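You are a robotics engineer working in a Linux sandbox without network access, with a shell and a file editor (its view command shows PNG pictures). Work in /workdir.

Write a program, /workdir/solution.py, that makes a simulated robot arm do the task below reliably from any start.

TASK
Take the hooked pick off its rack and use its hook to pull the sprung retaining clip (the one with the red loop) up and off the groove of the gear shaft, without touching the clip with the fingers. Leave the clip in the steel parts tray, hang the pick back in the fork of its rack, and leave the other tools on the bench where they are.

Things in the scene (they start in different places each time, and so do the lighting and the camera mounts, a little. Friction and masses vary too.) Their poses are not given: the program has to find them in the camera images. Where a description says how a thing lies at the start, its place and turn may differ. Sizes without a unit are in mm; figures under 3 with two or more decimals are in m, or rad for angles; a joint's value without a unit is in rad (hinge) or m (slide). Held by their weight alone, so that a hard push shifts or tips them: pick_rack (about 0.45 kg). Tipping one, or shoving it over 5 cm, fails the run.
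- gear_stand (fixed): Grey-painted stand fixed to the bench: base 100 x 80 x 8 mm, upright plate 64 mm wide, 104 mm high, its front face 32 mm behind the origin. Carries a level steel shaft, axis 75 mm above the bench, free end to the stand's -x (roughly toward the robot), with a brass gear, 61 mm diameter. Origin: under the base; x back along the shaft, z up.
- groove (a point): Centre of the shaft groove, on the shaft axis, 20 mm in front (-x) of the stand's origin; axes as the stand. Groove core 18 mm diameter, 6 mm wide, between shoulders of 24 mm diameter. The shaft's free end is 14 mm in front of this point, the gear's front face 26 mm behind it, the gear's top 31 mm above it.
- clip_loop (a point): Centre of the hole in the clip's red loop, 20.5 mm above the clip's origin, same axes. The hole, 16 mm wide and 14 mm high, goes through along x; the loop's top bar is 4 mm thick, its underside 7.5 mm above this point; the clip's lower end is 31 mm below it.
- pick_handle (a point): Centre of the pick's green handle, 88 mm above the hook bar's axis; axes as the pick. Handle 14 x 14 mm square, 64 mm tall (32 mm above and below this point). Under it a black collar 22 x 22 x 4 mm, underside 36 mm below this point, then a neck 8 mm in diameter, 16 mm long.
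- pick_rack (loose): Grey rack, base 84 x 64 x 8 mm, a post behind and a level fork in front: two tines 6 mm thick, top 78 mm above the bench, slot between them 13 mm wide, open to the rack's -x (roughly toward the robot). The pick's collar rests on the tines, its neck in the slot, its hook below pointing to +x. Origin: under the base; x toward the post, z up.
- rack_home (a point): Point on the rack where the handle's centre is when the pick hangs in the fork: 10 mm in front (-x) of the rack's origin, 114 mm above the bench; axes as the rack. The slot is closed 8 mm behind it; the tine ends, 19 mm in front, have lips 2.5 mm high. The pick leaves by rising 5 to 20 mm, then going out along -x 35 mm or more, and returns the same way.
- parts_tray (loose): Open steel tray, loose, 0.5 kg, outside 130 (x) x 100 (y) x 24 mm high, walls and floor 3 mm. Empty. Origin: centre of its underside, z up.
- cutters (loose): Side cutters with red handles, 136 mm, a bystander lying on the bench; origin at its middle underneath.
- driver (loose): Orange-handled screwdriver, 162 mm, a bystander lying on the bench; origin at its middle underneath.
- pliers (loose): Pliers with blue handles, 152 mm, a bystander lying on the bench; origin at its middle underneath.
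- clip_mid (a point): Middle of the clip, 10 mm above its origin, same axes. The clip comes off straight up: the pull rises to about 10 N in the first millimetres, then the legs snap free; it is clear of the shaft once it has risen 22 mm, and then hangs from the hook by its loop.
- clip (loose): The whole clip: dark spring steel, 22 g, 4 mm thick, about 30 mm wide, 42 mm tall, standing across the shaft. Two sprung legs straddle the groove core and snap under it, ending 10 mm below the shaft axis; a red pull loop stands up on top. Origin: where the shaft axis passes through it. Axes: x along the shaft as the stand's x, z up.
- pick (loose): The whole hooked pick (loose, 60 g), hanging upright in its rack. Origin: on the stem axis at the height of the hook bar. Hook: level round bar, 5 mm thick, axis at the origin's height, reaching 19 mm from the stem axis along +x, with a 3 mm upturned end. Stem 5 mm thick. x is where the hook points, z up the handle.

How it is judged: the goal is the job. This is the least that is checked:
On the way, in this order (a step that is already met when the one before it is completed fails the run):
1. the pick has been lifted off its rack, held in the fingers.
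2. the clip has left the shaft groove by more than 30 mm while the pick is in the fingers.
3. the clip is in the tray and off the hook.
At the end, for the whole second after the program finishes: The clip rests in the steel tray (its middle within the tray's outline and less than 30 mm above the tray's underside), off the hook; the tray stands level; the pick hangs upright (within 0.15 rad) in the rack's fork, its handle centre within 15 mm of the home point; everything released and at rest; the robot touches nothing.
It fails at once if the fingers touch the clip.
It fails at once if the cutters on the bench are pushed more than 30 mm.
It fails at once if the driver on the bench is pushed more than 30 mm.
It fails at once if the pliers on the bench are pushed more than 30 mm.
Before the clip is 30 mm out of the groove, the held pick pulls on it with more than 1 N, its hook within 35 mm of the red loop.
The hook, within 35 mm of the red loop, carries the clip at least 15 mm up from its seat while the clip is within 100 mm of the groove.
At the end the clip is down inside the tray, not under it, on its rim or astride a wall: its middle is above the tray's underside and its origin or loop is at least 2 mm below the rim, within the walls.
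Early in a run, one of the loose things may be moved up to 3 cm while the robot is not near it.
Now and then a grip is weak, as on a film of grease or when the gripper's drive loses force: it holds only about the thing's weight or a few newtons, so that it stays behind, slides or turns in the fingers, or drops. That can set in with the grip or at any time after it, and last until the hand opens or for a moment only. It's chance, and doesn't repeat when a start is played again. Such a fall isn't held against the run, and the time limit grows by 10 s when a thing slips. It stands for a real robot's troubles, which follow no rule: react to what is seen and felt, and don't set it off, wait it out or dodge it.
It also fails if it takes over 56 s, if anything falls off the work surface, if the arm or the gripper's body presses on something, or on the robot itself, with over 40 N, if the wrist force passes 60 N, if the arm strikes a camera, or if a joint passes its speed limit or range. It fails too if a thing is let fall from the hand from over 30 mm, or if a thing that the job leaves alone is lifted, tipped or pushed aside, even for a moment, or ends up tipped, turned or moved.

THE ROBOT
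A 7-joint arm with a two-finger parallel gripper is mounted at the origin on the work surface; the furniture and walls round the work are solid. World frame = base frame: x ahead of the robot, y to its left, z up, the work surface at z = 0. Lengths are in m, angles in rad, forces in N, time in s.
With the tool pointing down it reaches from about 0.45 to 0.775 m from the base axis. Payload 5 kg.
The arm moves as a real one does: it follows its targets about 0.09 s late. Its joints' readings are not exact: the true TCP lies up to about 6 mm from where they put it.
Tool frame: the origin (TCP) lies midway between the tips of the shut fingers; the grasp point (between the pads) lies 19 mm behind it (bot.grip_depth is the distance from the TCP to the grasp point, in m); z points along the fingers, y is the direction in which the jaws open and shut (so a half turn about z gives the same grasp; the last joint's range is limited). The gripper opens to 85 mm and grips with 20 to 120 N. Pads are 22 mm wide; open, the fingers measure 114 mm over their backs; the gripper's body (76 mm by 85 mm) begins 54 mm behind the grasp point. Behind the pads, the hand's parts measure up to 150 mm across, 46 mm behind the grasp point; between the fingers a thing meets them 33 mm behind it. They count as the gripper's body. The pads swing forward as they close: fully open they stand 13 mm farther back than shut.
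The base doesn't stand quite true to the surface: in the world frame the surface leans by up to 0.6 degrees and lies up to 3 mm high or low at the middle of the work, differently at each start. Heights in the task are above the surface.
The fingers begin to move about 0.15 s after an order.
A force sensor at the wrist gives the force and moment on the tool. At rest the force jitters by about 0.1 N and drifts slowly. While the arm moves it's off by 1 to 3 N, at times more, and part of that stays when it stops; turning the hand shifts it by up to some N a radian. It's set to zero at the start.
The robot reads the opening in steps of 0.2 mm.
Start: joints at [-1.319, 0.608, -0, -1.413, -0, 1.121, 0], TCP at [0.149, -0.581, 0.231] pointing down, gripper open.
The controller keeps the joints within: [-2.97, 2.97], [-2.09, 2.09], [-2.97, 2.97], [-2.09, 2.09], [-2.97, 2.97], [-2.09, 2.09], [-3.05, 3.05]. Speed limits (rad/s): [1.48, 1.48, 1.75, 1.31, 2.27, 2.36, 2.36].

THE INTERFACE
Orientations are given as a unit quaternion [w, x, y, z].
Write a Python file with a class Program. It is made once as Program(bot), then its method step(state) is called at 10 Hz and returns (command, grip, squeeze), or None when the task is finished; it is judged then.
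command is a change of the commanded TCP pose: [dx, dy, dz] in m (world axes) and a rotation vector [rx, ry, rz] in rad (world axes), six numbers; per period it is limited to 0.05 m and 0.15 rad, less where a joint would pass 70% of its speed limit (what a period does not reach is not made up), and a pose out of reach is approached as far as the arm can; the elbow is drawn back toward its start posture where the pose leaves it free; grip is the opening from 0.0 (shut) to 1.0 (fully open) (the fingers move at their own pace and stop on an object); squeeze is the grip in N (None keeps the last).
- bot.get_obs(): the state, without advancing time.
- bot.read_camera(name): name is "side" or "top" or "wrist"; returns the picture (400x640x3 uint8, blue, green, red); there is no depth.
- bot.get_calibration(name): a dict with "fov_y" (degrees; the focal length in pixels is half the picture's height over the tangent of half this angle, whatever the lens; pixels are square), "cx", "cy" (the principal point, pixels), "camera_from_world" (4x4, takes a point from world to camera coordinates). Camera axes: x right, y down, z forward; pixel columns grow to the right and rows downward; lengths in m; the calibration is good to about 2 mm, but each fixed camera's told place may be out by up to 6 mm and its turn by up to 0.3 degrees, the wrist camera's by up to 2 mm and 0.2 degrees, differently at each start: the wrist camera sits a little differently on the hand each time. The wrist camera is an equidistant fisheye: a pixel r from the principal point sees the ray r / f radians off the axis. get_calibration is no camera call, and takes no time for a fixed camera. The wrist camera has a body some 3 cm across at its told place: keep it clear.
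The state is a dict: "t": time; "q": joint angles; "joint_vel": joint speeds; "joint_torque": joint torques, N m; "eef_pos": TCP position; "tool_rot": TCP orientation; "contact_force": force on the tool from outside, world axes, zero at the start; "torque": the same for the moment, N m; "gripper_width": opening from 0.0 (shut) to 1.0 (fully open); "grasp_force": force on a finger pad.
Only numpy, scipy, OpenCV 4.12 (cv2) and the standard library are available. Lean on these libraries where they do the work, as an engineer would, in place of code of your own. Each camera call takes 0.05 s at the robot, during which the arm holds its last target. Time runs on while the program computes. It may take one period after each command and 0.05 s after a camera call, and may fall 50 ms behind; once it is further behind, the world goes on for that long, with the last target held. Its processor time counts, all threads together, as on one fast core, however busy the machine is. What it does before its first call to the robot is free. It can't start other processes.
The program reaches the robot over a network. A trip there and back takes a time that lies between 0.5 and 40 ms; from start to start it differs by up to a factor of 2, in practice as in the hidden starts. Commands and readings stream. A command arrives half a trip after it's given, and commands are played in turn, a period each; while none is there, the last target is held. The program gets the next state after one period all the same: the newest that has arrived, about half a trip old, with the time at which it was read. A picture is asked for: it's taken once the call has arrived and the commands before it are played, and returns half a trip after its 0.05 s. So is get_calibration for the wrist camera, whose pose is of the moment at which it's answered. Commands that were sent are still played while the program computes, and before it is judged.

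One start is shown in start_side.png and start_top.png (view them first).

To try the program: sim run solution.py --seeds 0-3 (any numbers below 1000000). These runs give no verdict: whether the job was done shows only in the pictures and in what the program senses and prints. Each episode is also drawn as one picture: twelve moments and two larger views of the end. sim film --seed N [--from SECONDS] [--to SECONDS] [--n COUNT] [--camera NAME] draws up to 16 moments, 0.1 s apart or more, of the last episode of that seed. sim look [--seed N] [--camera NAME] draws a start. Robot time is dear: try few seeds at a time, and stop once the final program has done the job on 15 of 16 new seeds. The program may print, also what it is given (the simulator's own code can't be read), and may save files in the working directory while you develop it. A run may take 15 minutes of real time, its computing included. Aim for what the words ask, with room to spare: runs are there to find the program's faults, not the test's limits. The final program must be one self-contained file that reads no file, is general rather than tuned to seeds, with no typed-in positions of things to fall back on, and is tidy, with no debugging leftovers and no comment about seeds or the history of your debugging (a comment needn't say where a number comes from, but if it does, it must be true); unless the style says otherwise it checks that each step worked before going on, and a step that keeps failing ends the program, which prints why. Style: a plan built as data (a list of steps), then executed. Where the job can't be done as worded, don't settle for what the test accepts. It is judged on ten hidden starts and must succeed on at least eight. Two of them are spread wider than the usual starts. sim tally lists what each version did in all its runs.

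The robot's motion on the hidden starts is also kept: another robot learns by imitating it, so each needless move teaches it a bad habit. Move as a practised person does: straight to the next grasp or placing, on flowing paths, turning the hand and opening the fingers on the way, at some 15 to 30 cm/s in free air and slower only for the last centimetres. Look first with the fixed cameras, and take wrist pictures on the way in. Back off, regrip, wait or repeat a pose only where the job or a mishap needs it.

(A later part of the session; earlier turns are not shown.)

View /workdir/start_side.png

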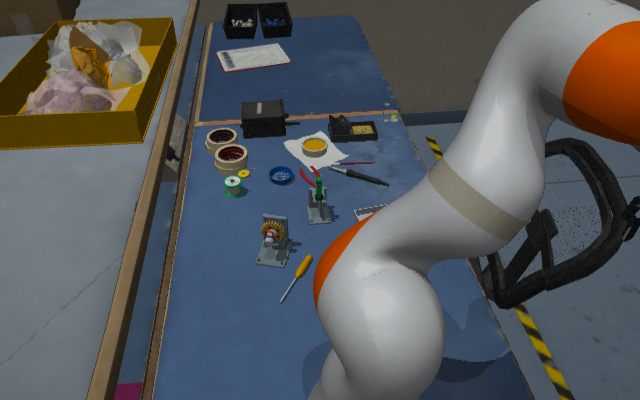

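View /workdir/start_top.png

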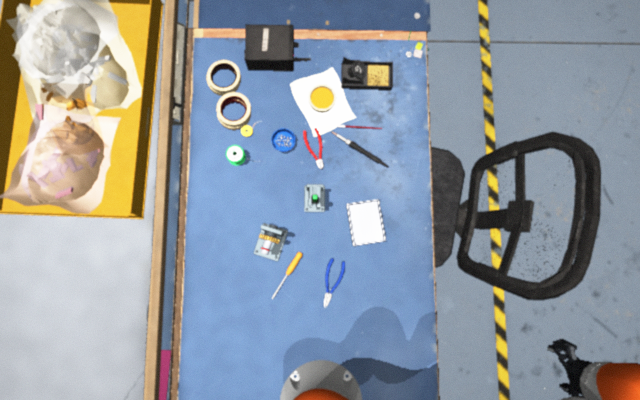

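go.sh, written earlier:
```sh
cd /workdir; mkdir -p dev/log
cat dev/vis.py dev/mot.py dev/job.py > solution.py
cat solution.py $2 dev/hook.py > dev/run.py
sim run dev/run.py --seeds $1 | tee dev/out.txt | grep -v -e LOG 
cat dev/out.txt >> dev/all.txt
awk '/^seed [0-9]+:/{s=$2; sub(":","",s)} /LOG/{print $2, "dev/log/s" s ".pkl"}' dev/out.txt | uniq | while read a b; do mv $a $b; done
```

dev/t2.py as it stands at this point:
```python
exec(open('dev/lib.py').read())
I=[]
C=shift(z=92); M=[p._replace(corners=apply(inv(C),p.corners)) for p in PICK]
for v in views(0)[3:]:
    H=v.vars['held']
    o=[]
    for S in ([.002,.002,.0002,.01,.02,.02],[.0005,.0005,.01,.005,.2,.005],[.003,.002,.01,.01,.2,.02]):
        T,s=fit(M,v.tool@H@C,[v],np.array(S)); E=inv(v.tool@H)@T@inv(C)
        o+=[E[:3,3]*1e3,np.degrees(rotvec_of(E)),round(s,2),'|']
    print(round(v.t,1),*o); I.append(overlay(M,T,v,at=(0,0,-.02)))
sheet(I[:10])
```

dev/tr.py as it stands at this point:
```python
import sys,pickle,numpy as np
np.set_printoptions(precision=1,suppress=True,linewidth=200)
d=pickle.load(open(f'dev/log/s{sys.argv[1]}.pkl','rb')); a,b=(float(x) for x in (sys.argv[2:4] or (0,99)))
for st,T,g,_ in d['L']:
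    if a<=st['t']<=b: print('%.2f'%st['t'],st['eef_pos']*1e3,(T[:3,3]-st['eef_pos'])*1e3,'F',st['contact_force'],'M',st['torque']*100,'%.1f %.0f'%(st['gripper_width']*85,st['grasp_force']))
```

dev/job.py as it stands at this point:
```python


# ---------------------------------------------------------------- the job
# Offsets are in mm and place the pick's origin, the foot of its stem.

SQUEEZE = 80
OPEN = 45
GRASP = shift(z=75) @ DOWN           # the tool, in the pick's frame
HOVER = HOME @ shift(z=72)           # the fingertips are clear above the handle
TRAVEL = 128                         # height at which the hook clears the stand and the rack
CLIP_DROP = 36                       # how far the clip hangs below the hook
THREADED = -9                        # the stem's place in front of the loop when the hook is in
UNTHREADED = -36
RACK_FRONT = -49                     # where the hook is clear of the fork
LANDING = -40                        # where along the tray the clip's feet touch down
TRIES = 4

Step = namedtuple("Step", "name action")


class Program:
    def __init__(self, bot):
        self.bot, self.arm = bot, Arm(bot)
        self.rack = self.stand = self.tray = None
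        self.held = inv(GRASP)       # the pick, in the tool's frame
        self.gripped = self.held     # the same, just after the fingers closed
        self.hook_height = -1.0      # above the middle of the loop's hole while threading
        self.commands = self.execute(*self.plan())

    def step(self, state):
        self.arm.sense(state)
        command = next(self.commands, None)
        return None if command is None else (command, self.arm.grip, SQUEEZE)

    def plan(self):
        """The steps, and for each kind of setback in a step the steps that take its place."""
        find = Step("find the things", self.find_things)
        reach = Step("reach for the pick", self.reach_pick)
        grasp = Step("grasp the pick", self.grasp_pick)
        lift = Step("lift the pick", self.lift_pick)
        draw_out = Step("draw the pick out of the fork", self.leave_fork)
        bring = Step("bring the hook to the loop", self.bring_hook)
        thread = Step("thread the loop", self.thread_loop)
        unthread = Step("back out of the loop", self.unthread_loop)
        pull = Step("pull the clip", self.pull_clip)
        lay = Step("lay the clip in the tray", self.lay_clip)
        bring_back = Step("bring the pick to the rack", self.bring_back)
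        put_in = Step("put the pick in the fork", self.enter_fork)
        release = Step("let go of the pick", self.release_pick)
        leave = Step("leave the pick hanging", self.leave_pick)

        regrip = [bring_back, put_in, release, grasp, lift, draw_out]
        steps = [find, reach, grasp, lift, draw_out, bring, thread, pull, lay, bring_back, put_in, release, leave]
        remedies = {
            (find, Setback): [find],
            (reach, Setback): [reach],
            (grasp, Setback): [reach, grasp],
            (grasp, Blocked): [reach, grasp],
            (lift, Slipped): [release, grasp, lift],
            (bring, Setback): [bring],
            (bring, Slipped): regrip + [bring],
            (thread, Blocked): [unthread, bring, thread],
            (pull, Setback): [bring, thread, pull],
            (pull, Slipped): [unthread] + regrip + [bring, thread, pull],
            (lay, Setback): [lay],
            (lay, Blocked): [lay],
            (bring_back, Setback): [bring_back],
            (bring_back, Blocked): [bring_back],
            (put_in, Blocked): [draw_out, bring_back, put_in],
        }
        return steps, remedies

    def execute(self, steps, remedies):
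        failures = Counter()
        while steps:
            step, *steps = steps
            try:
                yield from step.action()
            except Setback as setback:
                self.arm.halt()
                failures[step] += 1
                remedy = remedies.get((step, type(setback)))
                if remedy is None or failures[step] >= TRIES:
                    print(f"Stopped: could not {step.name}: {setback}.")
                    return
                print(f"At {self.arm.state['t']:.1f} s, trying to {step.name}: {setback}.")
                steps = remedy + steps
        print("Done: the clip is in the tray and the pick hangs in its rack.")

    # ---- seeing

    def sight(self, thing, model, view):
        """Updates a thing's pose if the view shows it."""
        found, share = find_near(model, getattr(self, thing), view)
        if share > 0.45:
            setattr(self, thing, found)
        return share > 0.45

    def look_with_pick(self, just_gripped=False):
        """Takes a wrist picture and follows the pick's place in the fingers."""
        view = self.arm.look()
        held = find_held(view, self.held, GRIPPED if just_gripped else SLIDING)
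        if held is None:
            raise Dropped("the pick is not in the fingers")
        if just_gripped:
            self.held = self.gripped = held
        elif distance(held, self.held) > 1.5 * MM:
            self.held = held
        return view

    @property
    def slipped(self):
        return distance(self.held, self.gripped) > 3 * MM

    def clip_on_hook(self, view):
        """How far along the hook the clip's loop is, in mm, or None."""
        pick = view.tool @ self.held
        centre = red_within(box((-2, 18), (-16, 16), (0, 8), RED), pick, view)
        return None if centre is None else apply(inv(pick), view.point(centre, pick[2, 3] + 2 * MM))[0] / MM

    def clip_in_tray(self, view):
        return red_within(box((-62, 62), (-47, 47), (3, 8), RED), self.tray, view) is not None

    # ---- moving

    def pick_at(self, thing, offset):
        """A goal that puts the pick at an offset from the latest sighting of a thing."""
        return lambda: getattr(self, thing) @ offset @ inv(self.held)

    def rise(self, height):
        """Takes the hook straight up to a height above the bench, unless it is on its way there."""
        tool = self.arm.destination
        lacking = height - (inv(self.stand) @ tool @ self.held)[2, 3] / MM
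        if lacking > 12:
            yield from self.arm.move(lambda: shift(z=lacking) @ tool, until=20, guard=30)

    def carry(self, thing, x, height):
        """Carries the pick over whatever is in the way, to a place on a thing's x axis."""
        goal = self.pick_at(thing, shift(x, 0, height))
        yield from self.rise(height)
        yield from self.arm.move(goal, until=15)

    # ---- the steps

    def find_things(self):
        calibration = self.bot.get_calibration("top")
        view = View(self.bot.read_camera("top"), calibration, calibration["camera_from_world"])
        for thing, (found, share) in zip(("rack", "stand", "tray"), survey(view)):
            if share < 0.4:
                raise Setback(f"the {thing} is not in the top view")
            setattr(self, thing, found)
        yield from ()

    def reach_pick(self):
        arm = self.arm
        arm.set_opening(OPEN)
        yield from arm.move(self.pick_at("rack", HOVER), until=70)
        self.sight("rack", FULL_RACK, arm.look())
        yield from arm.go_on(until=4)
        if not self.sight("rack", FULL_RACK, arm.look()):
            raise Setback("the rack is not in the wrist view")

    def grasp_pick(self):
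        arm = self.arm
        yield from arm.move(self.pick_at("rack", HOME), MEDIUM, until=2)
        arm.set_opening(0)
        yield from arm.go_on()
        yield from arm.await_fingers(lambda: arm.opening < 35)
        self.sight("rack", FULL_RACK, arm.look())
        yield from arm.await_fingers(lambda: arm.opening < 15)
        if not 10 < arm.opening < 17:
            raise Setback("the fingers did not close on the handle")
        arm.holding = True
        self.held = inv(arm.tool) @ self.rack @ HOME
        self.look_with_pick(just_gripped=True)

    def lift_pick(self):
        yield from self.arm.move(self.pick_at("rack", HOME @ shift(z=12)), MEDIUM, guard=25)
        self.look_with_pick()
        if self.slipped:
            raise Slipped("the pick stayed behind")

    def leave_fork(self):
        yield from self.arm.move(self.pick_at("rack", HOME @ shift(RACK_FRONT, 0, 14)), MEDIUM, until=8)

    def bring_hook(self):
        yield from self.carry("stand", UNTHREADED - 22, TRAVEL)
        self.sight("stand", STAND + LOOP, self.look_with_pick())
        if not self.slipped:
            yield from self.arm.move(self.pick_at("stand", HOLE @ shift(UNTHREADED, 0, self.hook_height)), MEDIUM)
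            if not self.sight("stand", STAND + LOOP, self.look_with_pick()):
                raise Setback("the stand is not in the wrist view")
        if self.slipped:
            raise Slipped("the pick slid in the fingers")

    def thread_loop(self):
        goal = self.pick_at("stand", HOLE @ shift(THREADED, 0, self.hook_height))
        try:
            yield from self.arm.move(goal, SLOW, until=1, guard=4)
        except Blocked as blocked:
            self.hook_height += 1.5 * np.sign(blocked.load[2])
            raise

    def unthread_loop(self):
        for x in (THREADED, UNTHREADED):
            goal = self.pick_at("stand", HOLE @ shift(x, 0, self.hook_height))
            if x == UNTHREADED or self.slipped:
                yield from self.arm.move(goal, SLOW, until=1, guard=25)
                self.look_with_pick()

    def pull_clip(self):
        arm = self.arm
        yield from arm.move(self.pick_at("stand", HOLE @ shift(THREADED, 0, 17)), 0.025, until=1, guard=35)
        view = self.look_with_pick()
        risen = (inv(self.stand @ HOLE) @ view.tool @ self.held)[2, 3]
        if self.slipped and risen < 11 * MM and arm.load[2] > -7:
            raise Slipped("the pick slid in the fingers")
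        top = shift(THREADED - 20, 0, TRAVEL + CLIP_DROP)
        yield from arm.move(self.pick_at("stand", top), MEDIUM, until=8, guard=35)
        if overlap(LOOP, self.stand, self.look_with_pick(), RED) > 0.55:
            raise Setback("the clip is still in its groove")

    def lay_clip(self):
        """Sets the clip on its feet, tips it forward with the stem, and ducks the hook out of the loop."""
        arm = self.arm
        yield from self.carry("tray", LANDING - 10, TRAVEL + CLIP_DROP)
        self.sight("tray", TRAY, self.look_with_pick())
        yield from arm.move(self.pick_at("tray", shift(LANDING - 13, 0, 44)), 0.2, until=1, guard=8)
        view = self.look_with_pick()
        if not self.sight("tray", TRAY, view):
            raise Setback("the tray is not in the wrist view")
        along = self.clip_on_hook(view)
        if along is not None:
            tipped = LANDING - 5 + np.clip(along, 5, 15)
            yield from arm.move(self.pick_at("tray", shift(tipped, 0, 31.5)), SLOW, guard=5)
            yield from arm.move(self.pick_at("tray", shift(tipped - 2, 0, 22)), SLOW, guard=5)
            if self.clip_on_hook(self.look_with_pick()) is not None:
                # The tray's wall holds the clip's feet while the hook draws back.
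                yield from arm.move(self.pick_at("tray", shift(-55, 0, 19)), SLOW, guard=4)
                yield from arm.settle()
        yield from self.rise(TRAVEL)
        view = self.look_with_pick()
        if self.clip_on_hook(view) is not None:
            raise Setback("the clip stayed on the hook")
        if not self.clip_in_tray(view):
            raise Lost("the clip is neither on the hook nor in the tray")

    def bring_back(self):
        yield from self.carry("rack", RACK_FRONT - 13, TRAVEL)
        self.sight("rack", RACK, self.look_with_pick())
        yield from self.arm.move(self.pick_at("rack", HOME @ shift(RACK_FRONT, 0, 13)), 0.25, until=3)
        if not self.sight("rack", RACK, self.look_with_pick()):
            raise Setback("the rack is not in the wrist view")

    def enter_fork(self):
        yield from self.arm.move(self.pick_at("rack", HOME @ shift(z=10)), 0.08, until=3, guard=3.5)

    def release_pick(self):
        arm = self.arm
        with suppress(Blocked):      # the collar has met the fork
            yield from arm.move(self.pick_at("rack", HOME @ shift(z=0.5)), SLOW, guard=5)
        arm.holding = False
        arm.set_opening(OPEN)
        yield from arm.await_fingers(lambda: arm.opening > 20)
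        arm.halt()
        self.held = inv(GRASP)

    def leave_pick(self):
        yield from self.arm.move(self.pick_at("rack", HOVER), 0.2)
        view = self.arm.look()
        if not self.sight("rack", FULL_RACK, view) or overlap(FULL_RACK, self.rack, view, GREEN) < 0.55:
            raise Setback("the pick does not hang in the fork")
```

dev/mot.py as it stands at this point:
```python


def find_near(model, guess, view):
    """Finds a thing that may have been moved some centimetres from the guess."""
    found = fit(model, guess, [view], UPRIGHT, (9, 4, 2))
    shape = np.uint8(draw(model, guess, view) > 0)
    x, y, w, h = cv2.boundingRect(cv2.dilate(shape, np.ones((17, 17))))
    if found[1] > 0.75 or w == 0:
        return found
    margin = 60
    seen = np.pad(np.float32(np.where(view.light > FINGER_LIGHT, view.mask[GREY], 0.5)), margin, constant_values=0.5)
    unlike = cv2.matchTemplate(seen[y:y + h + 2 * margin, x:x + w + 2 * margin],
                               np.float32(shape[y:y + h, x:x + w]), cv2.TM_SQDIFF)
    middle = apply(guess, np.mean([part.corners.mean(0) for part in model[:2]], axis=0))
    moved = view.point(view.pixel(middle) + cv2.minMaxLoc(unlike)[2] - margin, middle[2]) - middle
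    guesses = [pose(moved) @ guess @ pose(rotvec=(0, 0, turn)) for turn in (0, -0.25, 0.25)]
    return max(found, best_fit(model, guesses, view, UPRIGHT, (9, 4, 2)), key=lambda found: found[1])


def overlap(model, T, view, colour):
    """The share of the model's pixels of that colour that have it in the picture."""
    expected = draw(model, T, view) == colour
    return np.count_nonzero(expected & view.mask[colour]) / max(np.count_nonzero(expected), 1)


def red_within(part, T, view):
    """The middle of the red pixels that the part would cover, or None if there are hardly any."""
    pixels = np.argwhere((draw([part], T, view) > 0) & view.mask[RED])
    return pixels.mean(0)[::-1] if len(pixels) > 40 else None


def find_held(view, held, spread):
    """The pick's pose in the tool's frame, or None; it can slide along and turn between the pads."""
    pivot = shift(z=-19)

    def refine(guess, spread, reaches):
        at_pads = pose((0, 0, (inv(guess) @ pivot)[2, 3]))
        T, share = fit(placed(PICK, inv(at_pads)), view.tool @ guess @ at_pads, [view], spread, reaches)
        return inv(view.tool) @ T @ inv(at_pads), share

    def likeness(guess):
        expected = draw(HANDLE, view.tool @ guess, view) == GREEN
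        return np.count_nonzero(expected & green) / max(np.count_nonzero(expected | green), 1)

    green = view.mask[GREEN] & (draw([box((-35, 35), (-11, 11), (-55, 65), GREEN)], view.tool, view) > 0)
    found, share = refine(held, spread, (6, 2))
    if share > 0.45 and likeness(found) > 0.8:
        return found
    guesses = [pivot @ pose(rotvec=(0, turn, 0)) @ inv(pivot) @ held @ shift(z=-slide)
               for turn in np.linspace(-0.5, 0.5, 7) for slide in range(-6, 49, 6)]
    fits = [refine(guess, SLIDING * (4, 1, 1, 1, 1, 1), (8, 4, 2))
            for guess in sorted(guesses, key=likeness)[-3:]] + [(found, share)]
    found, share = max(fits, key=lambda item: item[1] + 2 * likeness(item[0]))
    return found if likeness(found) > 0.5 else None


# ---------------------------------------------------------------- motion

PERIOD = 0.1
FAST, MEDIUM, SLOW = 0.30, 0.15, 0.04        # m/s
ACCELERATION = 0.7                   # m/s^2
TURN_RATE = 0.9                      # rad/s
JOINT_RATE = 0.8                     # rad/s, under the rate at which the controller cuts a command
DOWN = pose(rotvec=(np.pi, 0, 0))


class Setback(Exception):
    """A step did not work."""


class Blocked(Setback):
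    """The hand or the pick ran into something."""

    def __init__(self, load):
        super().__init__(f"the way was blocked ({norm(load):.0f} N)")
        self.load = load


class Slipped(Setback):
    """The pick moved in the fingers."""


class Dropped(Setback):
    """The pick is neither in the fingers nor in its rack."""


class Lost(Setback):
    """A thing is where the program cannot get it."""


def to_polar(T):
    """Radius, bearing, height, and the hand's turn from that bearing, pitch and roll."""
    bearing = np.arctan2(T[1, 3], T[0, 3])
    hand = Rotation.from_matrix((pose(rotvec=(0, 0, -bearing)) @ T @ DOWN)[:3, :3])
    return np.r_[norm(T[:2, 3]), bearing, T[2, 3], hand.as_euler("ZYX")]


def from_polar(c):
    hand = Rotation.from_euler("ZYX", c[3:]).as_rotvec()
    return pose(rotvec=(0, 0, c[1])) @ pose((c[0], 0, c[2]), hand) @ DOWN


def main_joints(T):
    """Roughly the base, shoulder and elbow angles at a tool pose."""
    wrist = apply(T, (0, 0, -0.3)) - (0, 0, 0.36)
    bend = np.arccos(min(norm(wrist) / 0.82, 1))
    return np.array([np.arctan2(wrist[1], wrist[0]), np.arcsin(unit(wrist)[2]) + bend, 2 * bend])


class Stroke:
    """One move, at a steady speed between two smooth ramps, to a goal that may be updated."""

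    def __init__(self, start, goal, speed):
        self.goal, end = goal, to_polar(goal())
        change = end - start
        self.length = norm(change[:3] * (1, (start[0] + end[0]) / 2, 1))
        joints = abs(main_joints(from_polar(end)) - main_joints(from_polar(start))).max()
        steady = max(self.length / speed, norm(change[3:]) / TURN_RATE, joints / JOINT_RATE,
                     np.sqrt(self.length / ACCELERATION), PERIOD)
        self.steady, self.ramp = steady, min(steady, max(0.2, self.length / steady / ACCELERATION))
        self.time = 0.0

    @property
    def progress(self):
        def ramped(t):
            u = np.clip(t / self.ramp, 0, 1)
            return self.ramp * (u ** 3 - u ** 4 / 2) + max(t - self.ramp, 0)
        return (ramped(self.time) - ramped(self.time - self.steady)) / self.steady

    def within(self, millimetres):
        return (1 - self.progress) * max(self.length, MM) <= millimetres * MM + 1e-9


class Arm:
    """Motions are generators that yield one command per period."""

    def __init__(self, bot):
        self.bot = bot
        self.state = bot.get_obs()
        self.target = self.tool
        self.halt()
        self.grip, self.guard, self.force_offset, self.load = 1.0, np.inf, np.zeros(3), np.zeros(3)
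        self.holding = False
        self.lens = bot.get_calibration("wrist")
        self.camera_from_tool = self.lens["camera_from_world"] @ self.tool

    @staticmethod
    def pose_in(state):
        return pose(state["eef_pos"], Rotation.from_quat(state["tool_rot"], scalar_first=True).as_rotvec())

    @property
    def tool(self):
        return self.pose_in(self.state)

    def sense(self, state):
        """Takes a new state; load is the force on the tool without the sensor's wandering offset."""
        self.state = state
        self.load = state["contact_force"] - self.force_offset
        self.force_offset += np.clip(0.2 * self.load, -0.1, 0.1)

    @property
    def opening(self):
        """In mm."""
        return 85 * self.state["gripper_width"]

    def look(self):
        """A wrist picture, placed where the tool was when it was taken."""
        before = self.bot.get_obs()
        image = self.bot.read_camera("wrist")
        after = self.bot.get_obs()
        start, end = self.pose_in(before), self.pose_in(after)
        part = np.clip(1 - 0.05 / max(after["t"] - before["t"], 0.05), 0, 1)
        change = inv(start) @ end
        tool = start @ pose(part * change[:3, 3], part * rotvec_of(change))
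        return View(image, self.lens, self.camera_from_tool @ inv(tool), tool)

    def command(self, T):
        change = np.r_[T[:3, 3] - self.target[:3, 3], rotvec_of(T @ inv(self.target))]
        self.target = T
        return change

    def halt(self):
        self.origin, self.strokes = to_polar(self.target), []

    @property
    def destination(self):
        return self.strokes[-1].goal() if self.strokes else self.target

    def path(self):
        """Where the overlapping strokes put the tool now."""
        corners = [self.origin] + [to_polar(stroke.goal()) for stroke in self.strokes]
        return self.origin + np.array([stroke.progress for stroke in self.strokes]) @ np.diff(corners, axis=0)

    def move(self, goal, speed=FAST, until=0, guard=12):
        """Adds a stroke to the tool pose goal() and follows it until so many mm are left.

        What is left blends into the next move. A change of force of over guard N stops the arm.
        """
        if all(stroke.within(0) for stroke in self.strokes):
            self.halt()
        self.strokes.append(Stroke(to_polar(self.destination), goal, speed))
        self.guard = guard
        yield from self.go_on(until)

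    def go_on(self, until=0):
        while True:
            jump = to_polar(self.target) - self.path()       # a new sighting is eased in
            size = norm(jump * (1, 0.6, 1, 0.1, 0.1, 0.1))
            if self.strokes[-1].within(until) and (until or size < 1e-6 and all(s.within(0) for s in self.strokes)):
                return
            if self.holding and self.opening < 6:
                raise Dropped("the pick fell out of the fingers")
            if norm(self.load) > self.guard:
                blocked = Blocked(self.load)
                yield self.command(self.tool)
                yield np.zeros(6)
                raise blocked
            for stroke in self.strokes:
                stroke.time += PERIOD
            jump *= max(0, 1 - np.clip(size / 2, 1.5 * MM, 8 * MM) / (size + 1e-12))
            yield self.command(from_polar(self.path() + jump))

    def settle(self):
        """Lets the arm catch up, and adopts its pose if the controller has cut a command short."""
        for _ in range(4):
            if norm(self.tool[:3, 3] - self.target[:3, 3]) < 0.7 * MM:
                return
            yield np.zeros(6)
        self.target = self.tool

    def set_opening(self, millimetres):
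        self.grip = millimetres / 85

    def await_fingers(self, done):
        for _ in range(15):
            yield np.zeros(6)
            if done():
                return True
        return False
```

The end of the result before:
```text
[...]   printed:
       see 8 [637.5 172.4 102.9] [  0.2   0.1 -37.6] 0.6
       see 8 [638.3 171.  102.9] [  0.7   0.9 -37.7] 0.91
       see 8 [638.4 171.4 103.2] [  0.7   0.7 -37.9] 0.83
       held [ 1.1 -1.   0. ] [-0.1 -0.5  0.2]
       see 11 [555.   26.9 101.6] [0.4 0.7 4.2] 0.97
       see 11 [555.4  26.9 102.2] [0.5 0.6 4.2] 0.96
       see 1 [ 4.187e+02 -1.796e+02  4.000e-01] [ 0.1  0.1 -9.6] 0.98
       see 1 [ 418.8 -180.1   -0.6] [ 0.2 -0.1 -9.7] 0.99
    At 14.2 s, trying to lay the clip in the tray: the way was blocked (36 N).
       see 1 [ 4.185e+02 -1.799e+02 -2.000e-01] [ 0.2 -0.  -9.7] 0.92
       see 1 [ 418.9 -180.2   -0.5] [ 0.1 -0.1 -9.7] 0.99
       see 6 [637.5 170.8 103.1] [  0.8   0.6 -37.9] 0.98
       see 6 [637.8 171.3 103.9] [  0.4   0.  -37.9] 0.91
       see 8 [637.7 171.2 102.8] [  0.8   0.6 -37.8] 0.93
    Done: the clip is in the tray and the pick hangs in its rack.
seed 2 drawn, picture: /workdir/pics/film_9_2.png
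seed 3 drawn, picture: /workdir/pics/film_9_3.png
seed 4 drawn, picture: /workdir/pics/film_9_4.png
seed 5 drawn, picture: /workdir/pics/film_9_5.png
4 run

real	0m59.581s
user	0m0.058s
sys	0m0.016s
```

```bash
cd /workdir; cat > dev/lay.py <<'E'
exec(open('dev/lib.py').read())
I=[]
for s in sys.argv[1:]:
    for v in views(s):
        if 'tray' not in v.vars: continue
        p=(inv(v.vars['tray'])@v.tool@v.vars['held'])[:3,3]*1e3
        if norm(p[:2])<70 and p[2]<70:
            im=cv2.resize(v.im[120:253,270:403],(400,400),interpolation=cv2.INTER_CUBIC); cv2.putText(im,f'{s} {v.t:.1f} {p}',(5,20),0,.6,(0,0,255),2); I.append(im)
sheet(I)
E
python3 dev/lay.py 2 3 4 5
cat > dev/rel.py <<'E'
exec(open('dev/lib.py').read())
d=pickle.load(open(f'dev/log/s{sys.argv[1]}.pkl','rb')); a,b=map(float,sys.argv[3:5])
for st,T,g,V in d['L']:
    if a<=st['t']<=b: print('%.2f'%st['t'],(inv(V[sys.argv[2]])@Arm.pose_in(st)@V['held'])[:3,3]*1e3,(T[:3,3]-st['eef_pos'])*1e3,'F',st['contact_force'],'%.1f %.0f q4 %.2f'%(st['gripper_width']*85,st['grasp_force'],st['q'][3]))
E
python3 dev/rel.py 5 tray 12.3 17.5
```

View /workdir/dev/m.png

```text
12.32 [-48.9  -0.4 109.5] [ -3.3   1.  -36.9] F [-0.9  0.3 -0.5] 12.9 79 q4 -2.00
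12.42 [-50.8  -0.2  89.6] [ -1.9   0.5 -34.9] F [ 0.5 -0.5  0.1] 12.9 79 q4 -2.02
12.52 [-52.1  -0.   70.1] [ -0.8   0.2 -24.8] F [-0.4 -0.9 -1.1] 12.9 79 q4 -2.03
12.62 [-52.9   0.1  54.2] [ -0.2   0.  -10.2] F [ 0.3 -0.6 -2.1] 12.9 79 q4 -2.04
12.72 [-53.3   0.5  47.2] [ 0.7 -0.2 -2.5] F [-0.1 -0.1 -1.9] 12.9 79 q4 -2.05
12.88 [-53.    0.5  45. ] [ 2.9 -0.6 -2.4] F [-0.3 -0.1 -0.6] 12.9 79 q4 -2.05
12.97 [-51.9   0.5  44.1] [ 4.9 -1.1 -4.1] F [-0.4 -0.4 -0.5] 12.9 79 q4 -2.04
13.07 [-49.5   0.3  42.1] [ 5.5 -1.1 -4.7] F [-0.1 -0.3 -0.4] 12.9 79 q4 -2.04
13.18 [-46.4   0.2  39.6] [ 5.6 -1.1 -4.7] F [-0.2 -0.7 -1.3] 12.9 79 q4 -2.03
13.28 [-43.3   0.1  37. ] [ 5.4 -1.  -4.6] F [ 0.  -0.8 -0.8] 12.9 79 q4 -2.02
13.38 [-40.3   0.1  34.5] [ 3.6 -0.7 -3. ] F [-0.3 -0.2 -0.7] 12.9 79 q4 -2.02
13.47 [-37.8   0.   32.5] [ 1.2 -0.2 -1. ] F [ 0.2 -0.5 -0.4] 12.9 79 q4 -2.01
13.57 [-36.8   0.   31.6] [ 0.  -0.  -0.8] F [-0.1 -0.6 -1. ] 12.9 79 q4 -2.01
13.68 [-36.7   0.   31.3] [-0.7  0.1 -3.7] F [-0.  -0.6 -0.6] 12.9 79 q4 -2.01
13.78 [-36.8  -0.   30. ] [-1.3  0.3 -6.2] F [ 0.3 -0.5 -0.1] 12.9 79 q4 -2.01
13.88 [-37.5  -0.   26.9] [-1.   0.2 -4.9] F [-0.2 -1.1 -0.3] 12.9 79 q4 -2.01
13.97 [-37.3  -0.3  24.3] [0. 0. 0.] F [ 1.5 -3.  35.9] 12.9 85 q4 -2.01
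14.07 [-36.5  -0.6  23.7] [-0.6  0.3  0.5] F [ 3.5 -3.  30.3] 12.9 84 q4 -2.01
14.18 [-36.4  -0.6  24.6] [-0.8  0.4  1.1] F [ 1.9 -1.  19.5] 12.9 82 q4 -2.01
14.28 [-36.5  -0.5  25. ] [-0.6  0.3  9.2] F [ 1.5 -1.1 13.3] 12.9 82 q4 -2.01
14.38 [-37.4  -0.3  27.9] [ 0.   0.  25.1] F [-0.1 -0.5 -2.4] 12.9 80 q4 -2.01
14.47 [-37.6  -0.2  38.1] [ 0.2 -0.1 41.9] F [-0.  -0.6 -2.9] 12.9 80 q4 -2.01
14.57 [-37.4  -0.2  57.8] [ 0.  -0.  52.1] F [ 0.8 -1.  -1.8] 12.9 80 q4 -2.00
14.68 [-37.1  -0.1  84.7] [-0.2  0.  52.6] F [ 0.2 -0.8 -1. ] 12.9 80 q4 -1.99
14.78 [-36.9  -0.1 113.6] [-0.4  0.1 42.7] F [ 0.2 -0.6 -0.7] 12.9 80 q4 -1.96
14.88 [-36.6  -0.2 138.8] [-3.6  0.7 23.5] F [ 0.1 -0.6  0.3] 12.9 80 q4 -1.94
15.03 [-37.6  -0.2 157.3] [-10.9   2.   -5.7] F [ 0.3  0.3 -1. ] 12.9 80 q4 -1.93
15.13 [-41.8  -0.1 158.9] [ -8.7   1.7 -26.3] F [ 1.  -0.6  2.3] 12.9 80 q4 -1.94
15.23 [-48.1  -0.1 147.7] [ -3.1   0.7 -35.1] F [-1.6 -0.5  1. ] 12.9 80 q4 -1.96
15.33 [-50.4  -0.1 129.4] [ -1.3   0.4 -36.8] F [ 0.1 -0.2 -1.5] 12.9 80 q4 -1.99
15.43 [-51.1  -0.  109.6] [ -1.1   0.3 -37. ] F [ 0.5 -0.  -1. ] 12.9 80 q4 -2.01
15.53 [-51.7  -0.   89.6] [ -1.    0.3 -35. ] F [-0.7  0.2 -1.2] 12.9 80 q4 -2.02
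15.63 [-52.2  -0.   70.1] [ -0.7   0.2 -24.8] F [-0.4 -1.2 -1.8] 12.9 80 q4 -2.03
15.73 [-52.9   0.1  54.2] [ -0.1   0.  -10.2] F [-0.2 -0.4 -2.6] 12.9 80 q4 -2.04
15.83 [-53.5   0.2  46.4] [ 0.7 -0.2 -2.6] F [ 0.2 -0.6 -1.8] 12.9 80 q4 -2.05
15.99 [-53.3   0.2  44.2] [ 2.8 -0.5 -2.6] F [-0.4 -0.6 -0.6] 12.9 80 q4 -2.05
16.09 [-52.2   0.2  43.3] [ 4.7 -0.9 -4.4] F [-0.4 -0.3  0. ] 12.9 80 q4 -2.05
16.19 [-49.8   0.1  41.2] [ 5.3 -0.9 -4.9] F [-0.2 -0.6 -1. ] 12.9 80 q4 -2.04
16.29 [-46.9   0.1  38.5] [ 5.4 -0.9 -5. ] F [ 0.3 -0.4 -0.5] 12.9 80 q4 -2.03
16.39 [-44.    0.   35.8] [ 4.4 -0.8 -4.1] F [ 0.2 -0.6 -0.6] 12.9 80 q4 -2.03
16.49 [-41.3   0.   33.4] [ 2.  -0.4 -1.8] F [ 0.2 -0.4 -0.6] 12.9 80 q4 -2.02
16.59 [-39.7   0.   31.9] [ 0.3 -0.  -1.1] F [ 0.4 -0.1 -1.1] 12.9 80 q4 -2.02
16.69 [-39.3  -0.   31.3] [-0.7  0.1 -3.7] F [ 0.1  0.1 -0.4] 12.9 80 q4 -2.02
16.79 [-39.5  -0.   30. ] [-1.3  0.2 -6.2] F [-0.1 -0.6  0.8] 12.9 80 q4 -2.02
16.89 [-40.1   0.   26.9] [-1.   0.2 -4.9] F [-0.1 -0.6 -0.3] 12.9 81 q4 -2.02
16.99 [-40.9  -0.   23.8] [-0.3  0.1 -1.8] F [ 0.2 -0.3 -0.5] 12.9 82 q4 -2.02
17.09 [-41.2   0.   22.2] [ 0.  -0.   1.3] F [-0.2 -0.4 -0.6] 12.9 82 q4 -2.02
17.25 [-41.3   0.   22.4] [ 0.1 -0.  10.2] F [ 0.  -0.5 -0.4] 12.9 82 q4 -2.02
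17.35 [-41.4   0.   25.7] [ 0.2 -0.  26. ] F [-0.2 -0.6 -1.6] 12.9 82 q4 -2.02
17.45 [-41.4   0.1  36.5] [ 0.2 -0.1 41.5] F [-0.2 -0.3 -2.5] 12.9 82 q4 -2.02
```

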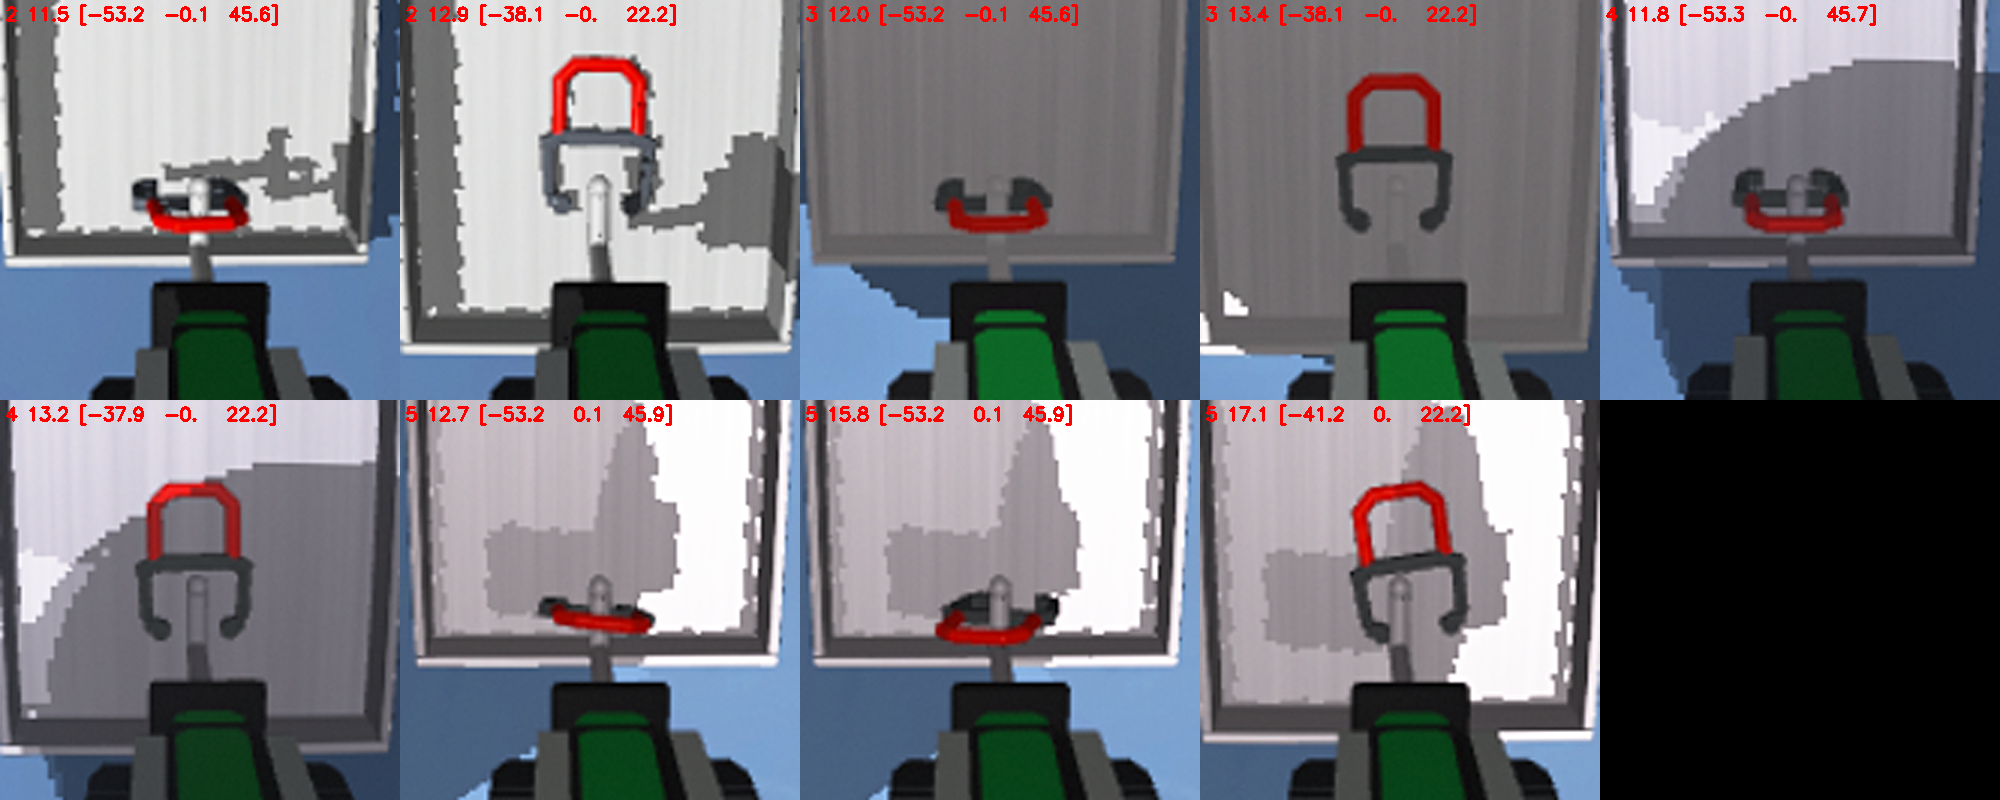

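```bash
cd /workdir; python3 - <<'E'
def sub(f,*pairs):
    s=open(f).read()
    for a,b in pairs:
        assert s.count(a)==1,(f,a,s.count(a)); s=s.replace(a,b)
    open(f,'w').write(s)
sub('dev/job.py',
('''        self.sight("tray", TRAY, self.look_with_pick())
        yield from arm.move(self.pick_at("tray", shift(LANDING - 13, 0, 44)), 0.2, until=1, guard=8)
''','''        yield from arm.move(self.pick_at("tray", shift(LANDING - 14, 0, 41)), 0.2, until=95, guard=8)
        self.sight("tray", TRAY, self.look_with_pick())
        yield from arm.go_on(until=1)
'''),
('''LANDING - 5 + np.clip(along, 5, 15)
            yield from arm.move(self.pick_at("tray", shift(tipped, 0, 31.5)), SLOW, guard=5)
            yield from arm.move(self.pick_at("tray", shift(tipped - 2, 0, 22)), SLOW, guard=5)''',
'''LANDING - 3 + np.clip(along, 5, 15)
            yield from arm.move(self.pick_at("tray", shift(tipped, 0, 28.5)), SLOW, guard=5)
            yield from arm.move(self.pick_at("tray", shift(tipped - 2, 0, 23.5)), 0.02, guard=5)'''),
('''        if overlap(LOOP, self.stand, self.look_with_pick(), RED) > 0.55:
            raise Setback("the clip is still in its groove")
''','''        view = self.look_with_pick()
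        if overlap(LOOP, self.stand, view, RED) > 0.55:
            raise Setback("the clip is still in its groove")
        self.sight("tray", TRAY, view, least=0.7)
'''),
('model, view):\n        """Updates a thing\'s pose if the view shows it."""','model, view, least=0.45):\n        """Updates a thing\'s pose if the view shows at least that share of its outline."""'),
('if share > 0.45:','if share > least:'),('return share > 0.45','return share > least'),
('''        self.sight("rack", RACK, self.look_with_pick())
        yield''','''        yield'''),
('return lambda: getattr(self, thing) @ offset @ inv(self.held)','return lambda: reachable(getattr(self, thing) @ offset, self.held)'))
sub('dev/mot.py',
('''def main_joints(T):''','''def wrist_of(T):
    """The wrist centre, seen from the shoulder, at a tool pose."""
    return apply(T, (0, 0, -0.3)) - (0, 0, 0.36)


def reachable(thing, held):
    """The tool pose for a held thing's pose; it leans outward where the elbow cannot fold enough."""
    lean = max(0, 0.425 - norm(wrist_of(thing @ inv(held)))) / (0.3 + held[2, 3])
    axis = unit(np.cross((0, 0, 1), thing[:3, 3]))
    return thing @ pose(rotvec=lean * axis @ thing[:3, :3]) @ inv(held)


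def main_joints(T):'''),
("    wrist = apply(T, (0, 0, -0.3)) - (0, 0, 0.36)\n","    wrist = wrist_of(T)\n"),
("yield self.command(self.tool)\n","yield self.command(pose(MM * unit(self.load)) @ self.tool)\n"))
open('dev/sub.py','w').write('''def sub(f,*pairs):
    s=open(f).read()
    for a,b in pairs:
        assert s.count(a)==1,(f,a,s.count(a)); s=s.replace(a,b)
    open(f,'w').write(s)
''')
E
sed -i 's/^_r=lambda/np.set_printoptions(suppress=True)\n_r=lambda/' dev/hook.py
bash dev/go.sh 5,14,16,20,29 | grep -v 'see \|drawn'; python3 dev/lay.py 5 14 16 20 29
```

View /workdir/dev/m.png

```text
seed 5: ran (20.63 s, 0.19 s of it while the program computed)
  peaks (forces smoothed over 0.04 s; joint_speed as a share of its limit): {'wrist_N': 15.06, 'joint_speed': 0.37}
  printed:
       held [ 1.1 -1.1  0. ] [-0.1 -0.5  0.2]
       held [-0.4  0.1 -2.6] [ 0.   0.2 -0. ]
    Done: the clip is in the tray and the pick hangs in its rack.
seed 14: ran (20.69 s, 0.31 s of it while the program computed)
  peaks (forces smoothed over 0.04 s; joint_speed as a share of its limit): {'wrist_N': 15.78, 'joint_speed': 0.37}
  printed:
       held [ 0.9 -0.4  0. ] [ 0.1 -0.4  0.1]
       held [-8.2 -0.1  1. ] [-0.1  4.4 -0. ]
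       held [ 5.2 -0.1 -1.4] [ 0.  -3.1  0. ]
       held [ 3.5  0.1 -0.7] [ 0.1 -2.   0. ]
    Done: the clip is in the tray and the pick hangs in its rack.
seed 16: ran (19.87 s, 0.19 s of it while the program computed)
  peaks (forces smoothed over 0.04 s; joint_speed as a share of its limit): {'wrist_N': 15.56, 'joint_speed': 0.37}
  printed:
       held [ 1.   0.4 -0. ] [-0.2 -0.5  0.4]
    Done: the clip is in the tray and the pick hangs in its rack.
seed 20: ran (20.12 s, 0.36 s of it while the program computed)
  peaks (forces smoothed over 0.04 s; joint_speed as a share of its limit): {'wrist_N': 14.6, 'joint_speed': 0.37}
  printed:
       held [ 1.1 -0.1  0. ] [ 0.1 -0.4  0.3]
    Done: the clip is in the tray and the pick hangs in its rack.
seed 29: ran (19.82 s, 0.25 s of it while the program computed)
  peaks (forces smoothed over 0.04 s; joint_speed as a share of its limit): {'wrist_N': 24.04, 'joint_speed': 0.62}
  printed:
       held [0.8 0.8 0. ] [-0.2 -0.5  0.4]
    Done: the clip is in the tray and the pick hangs in its rack.
5 run
```

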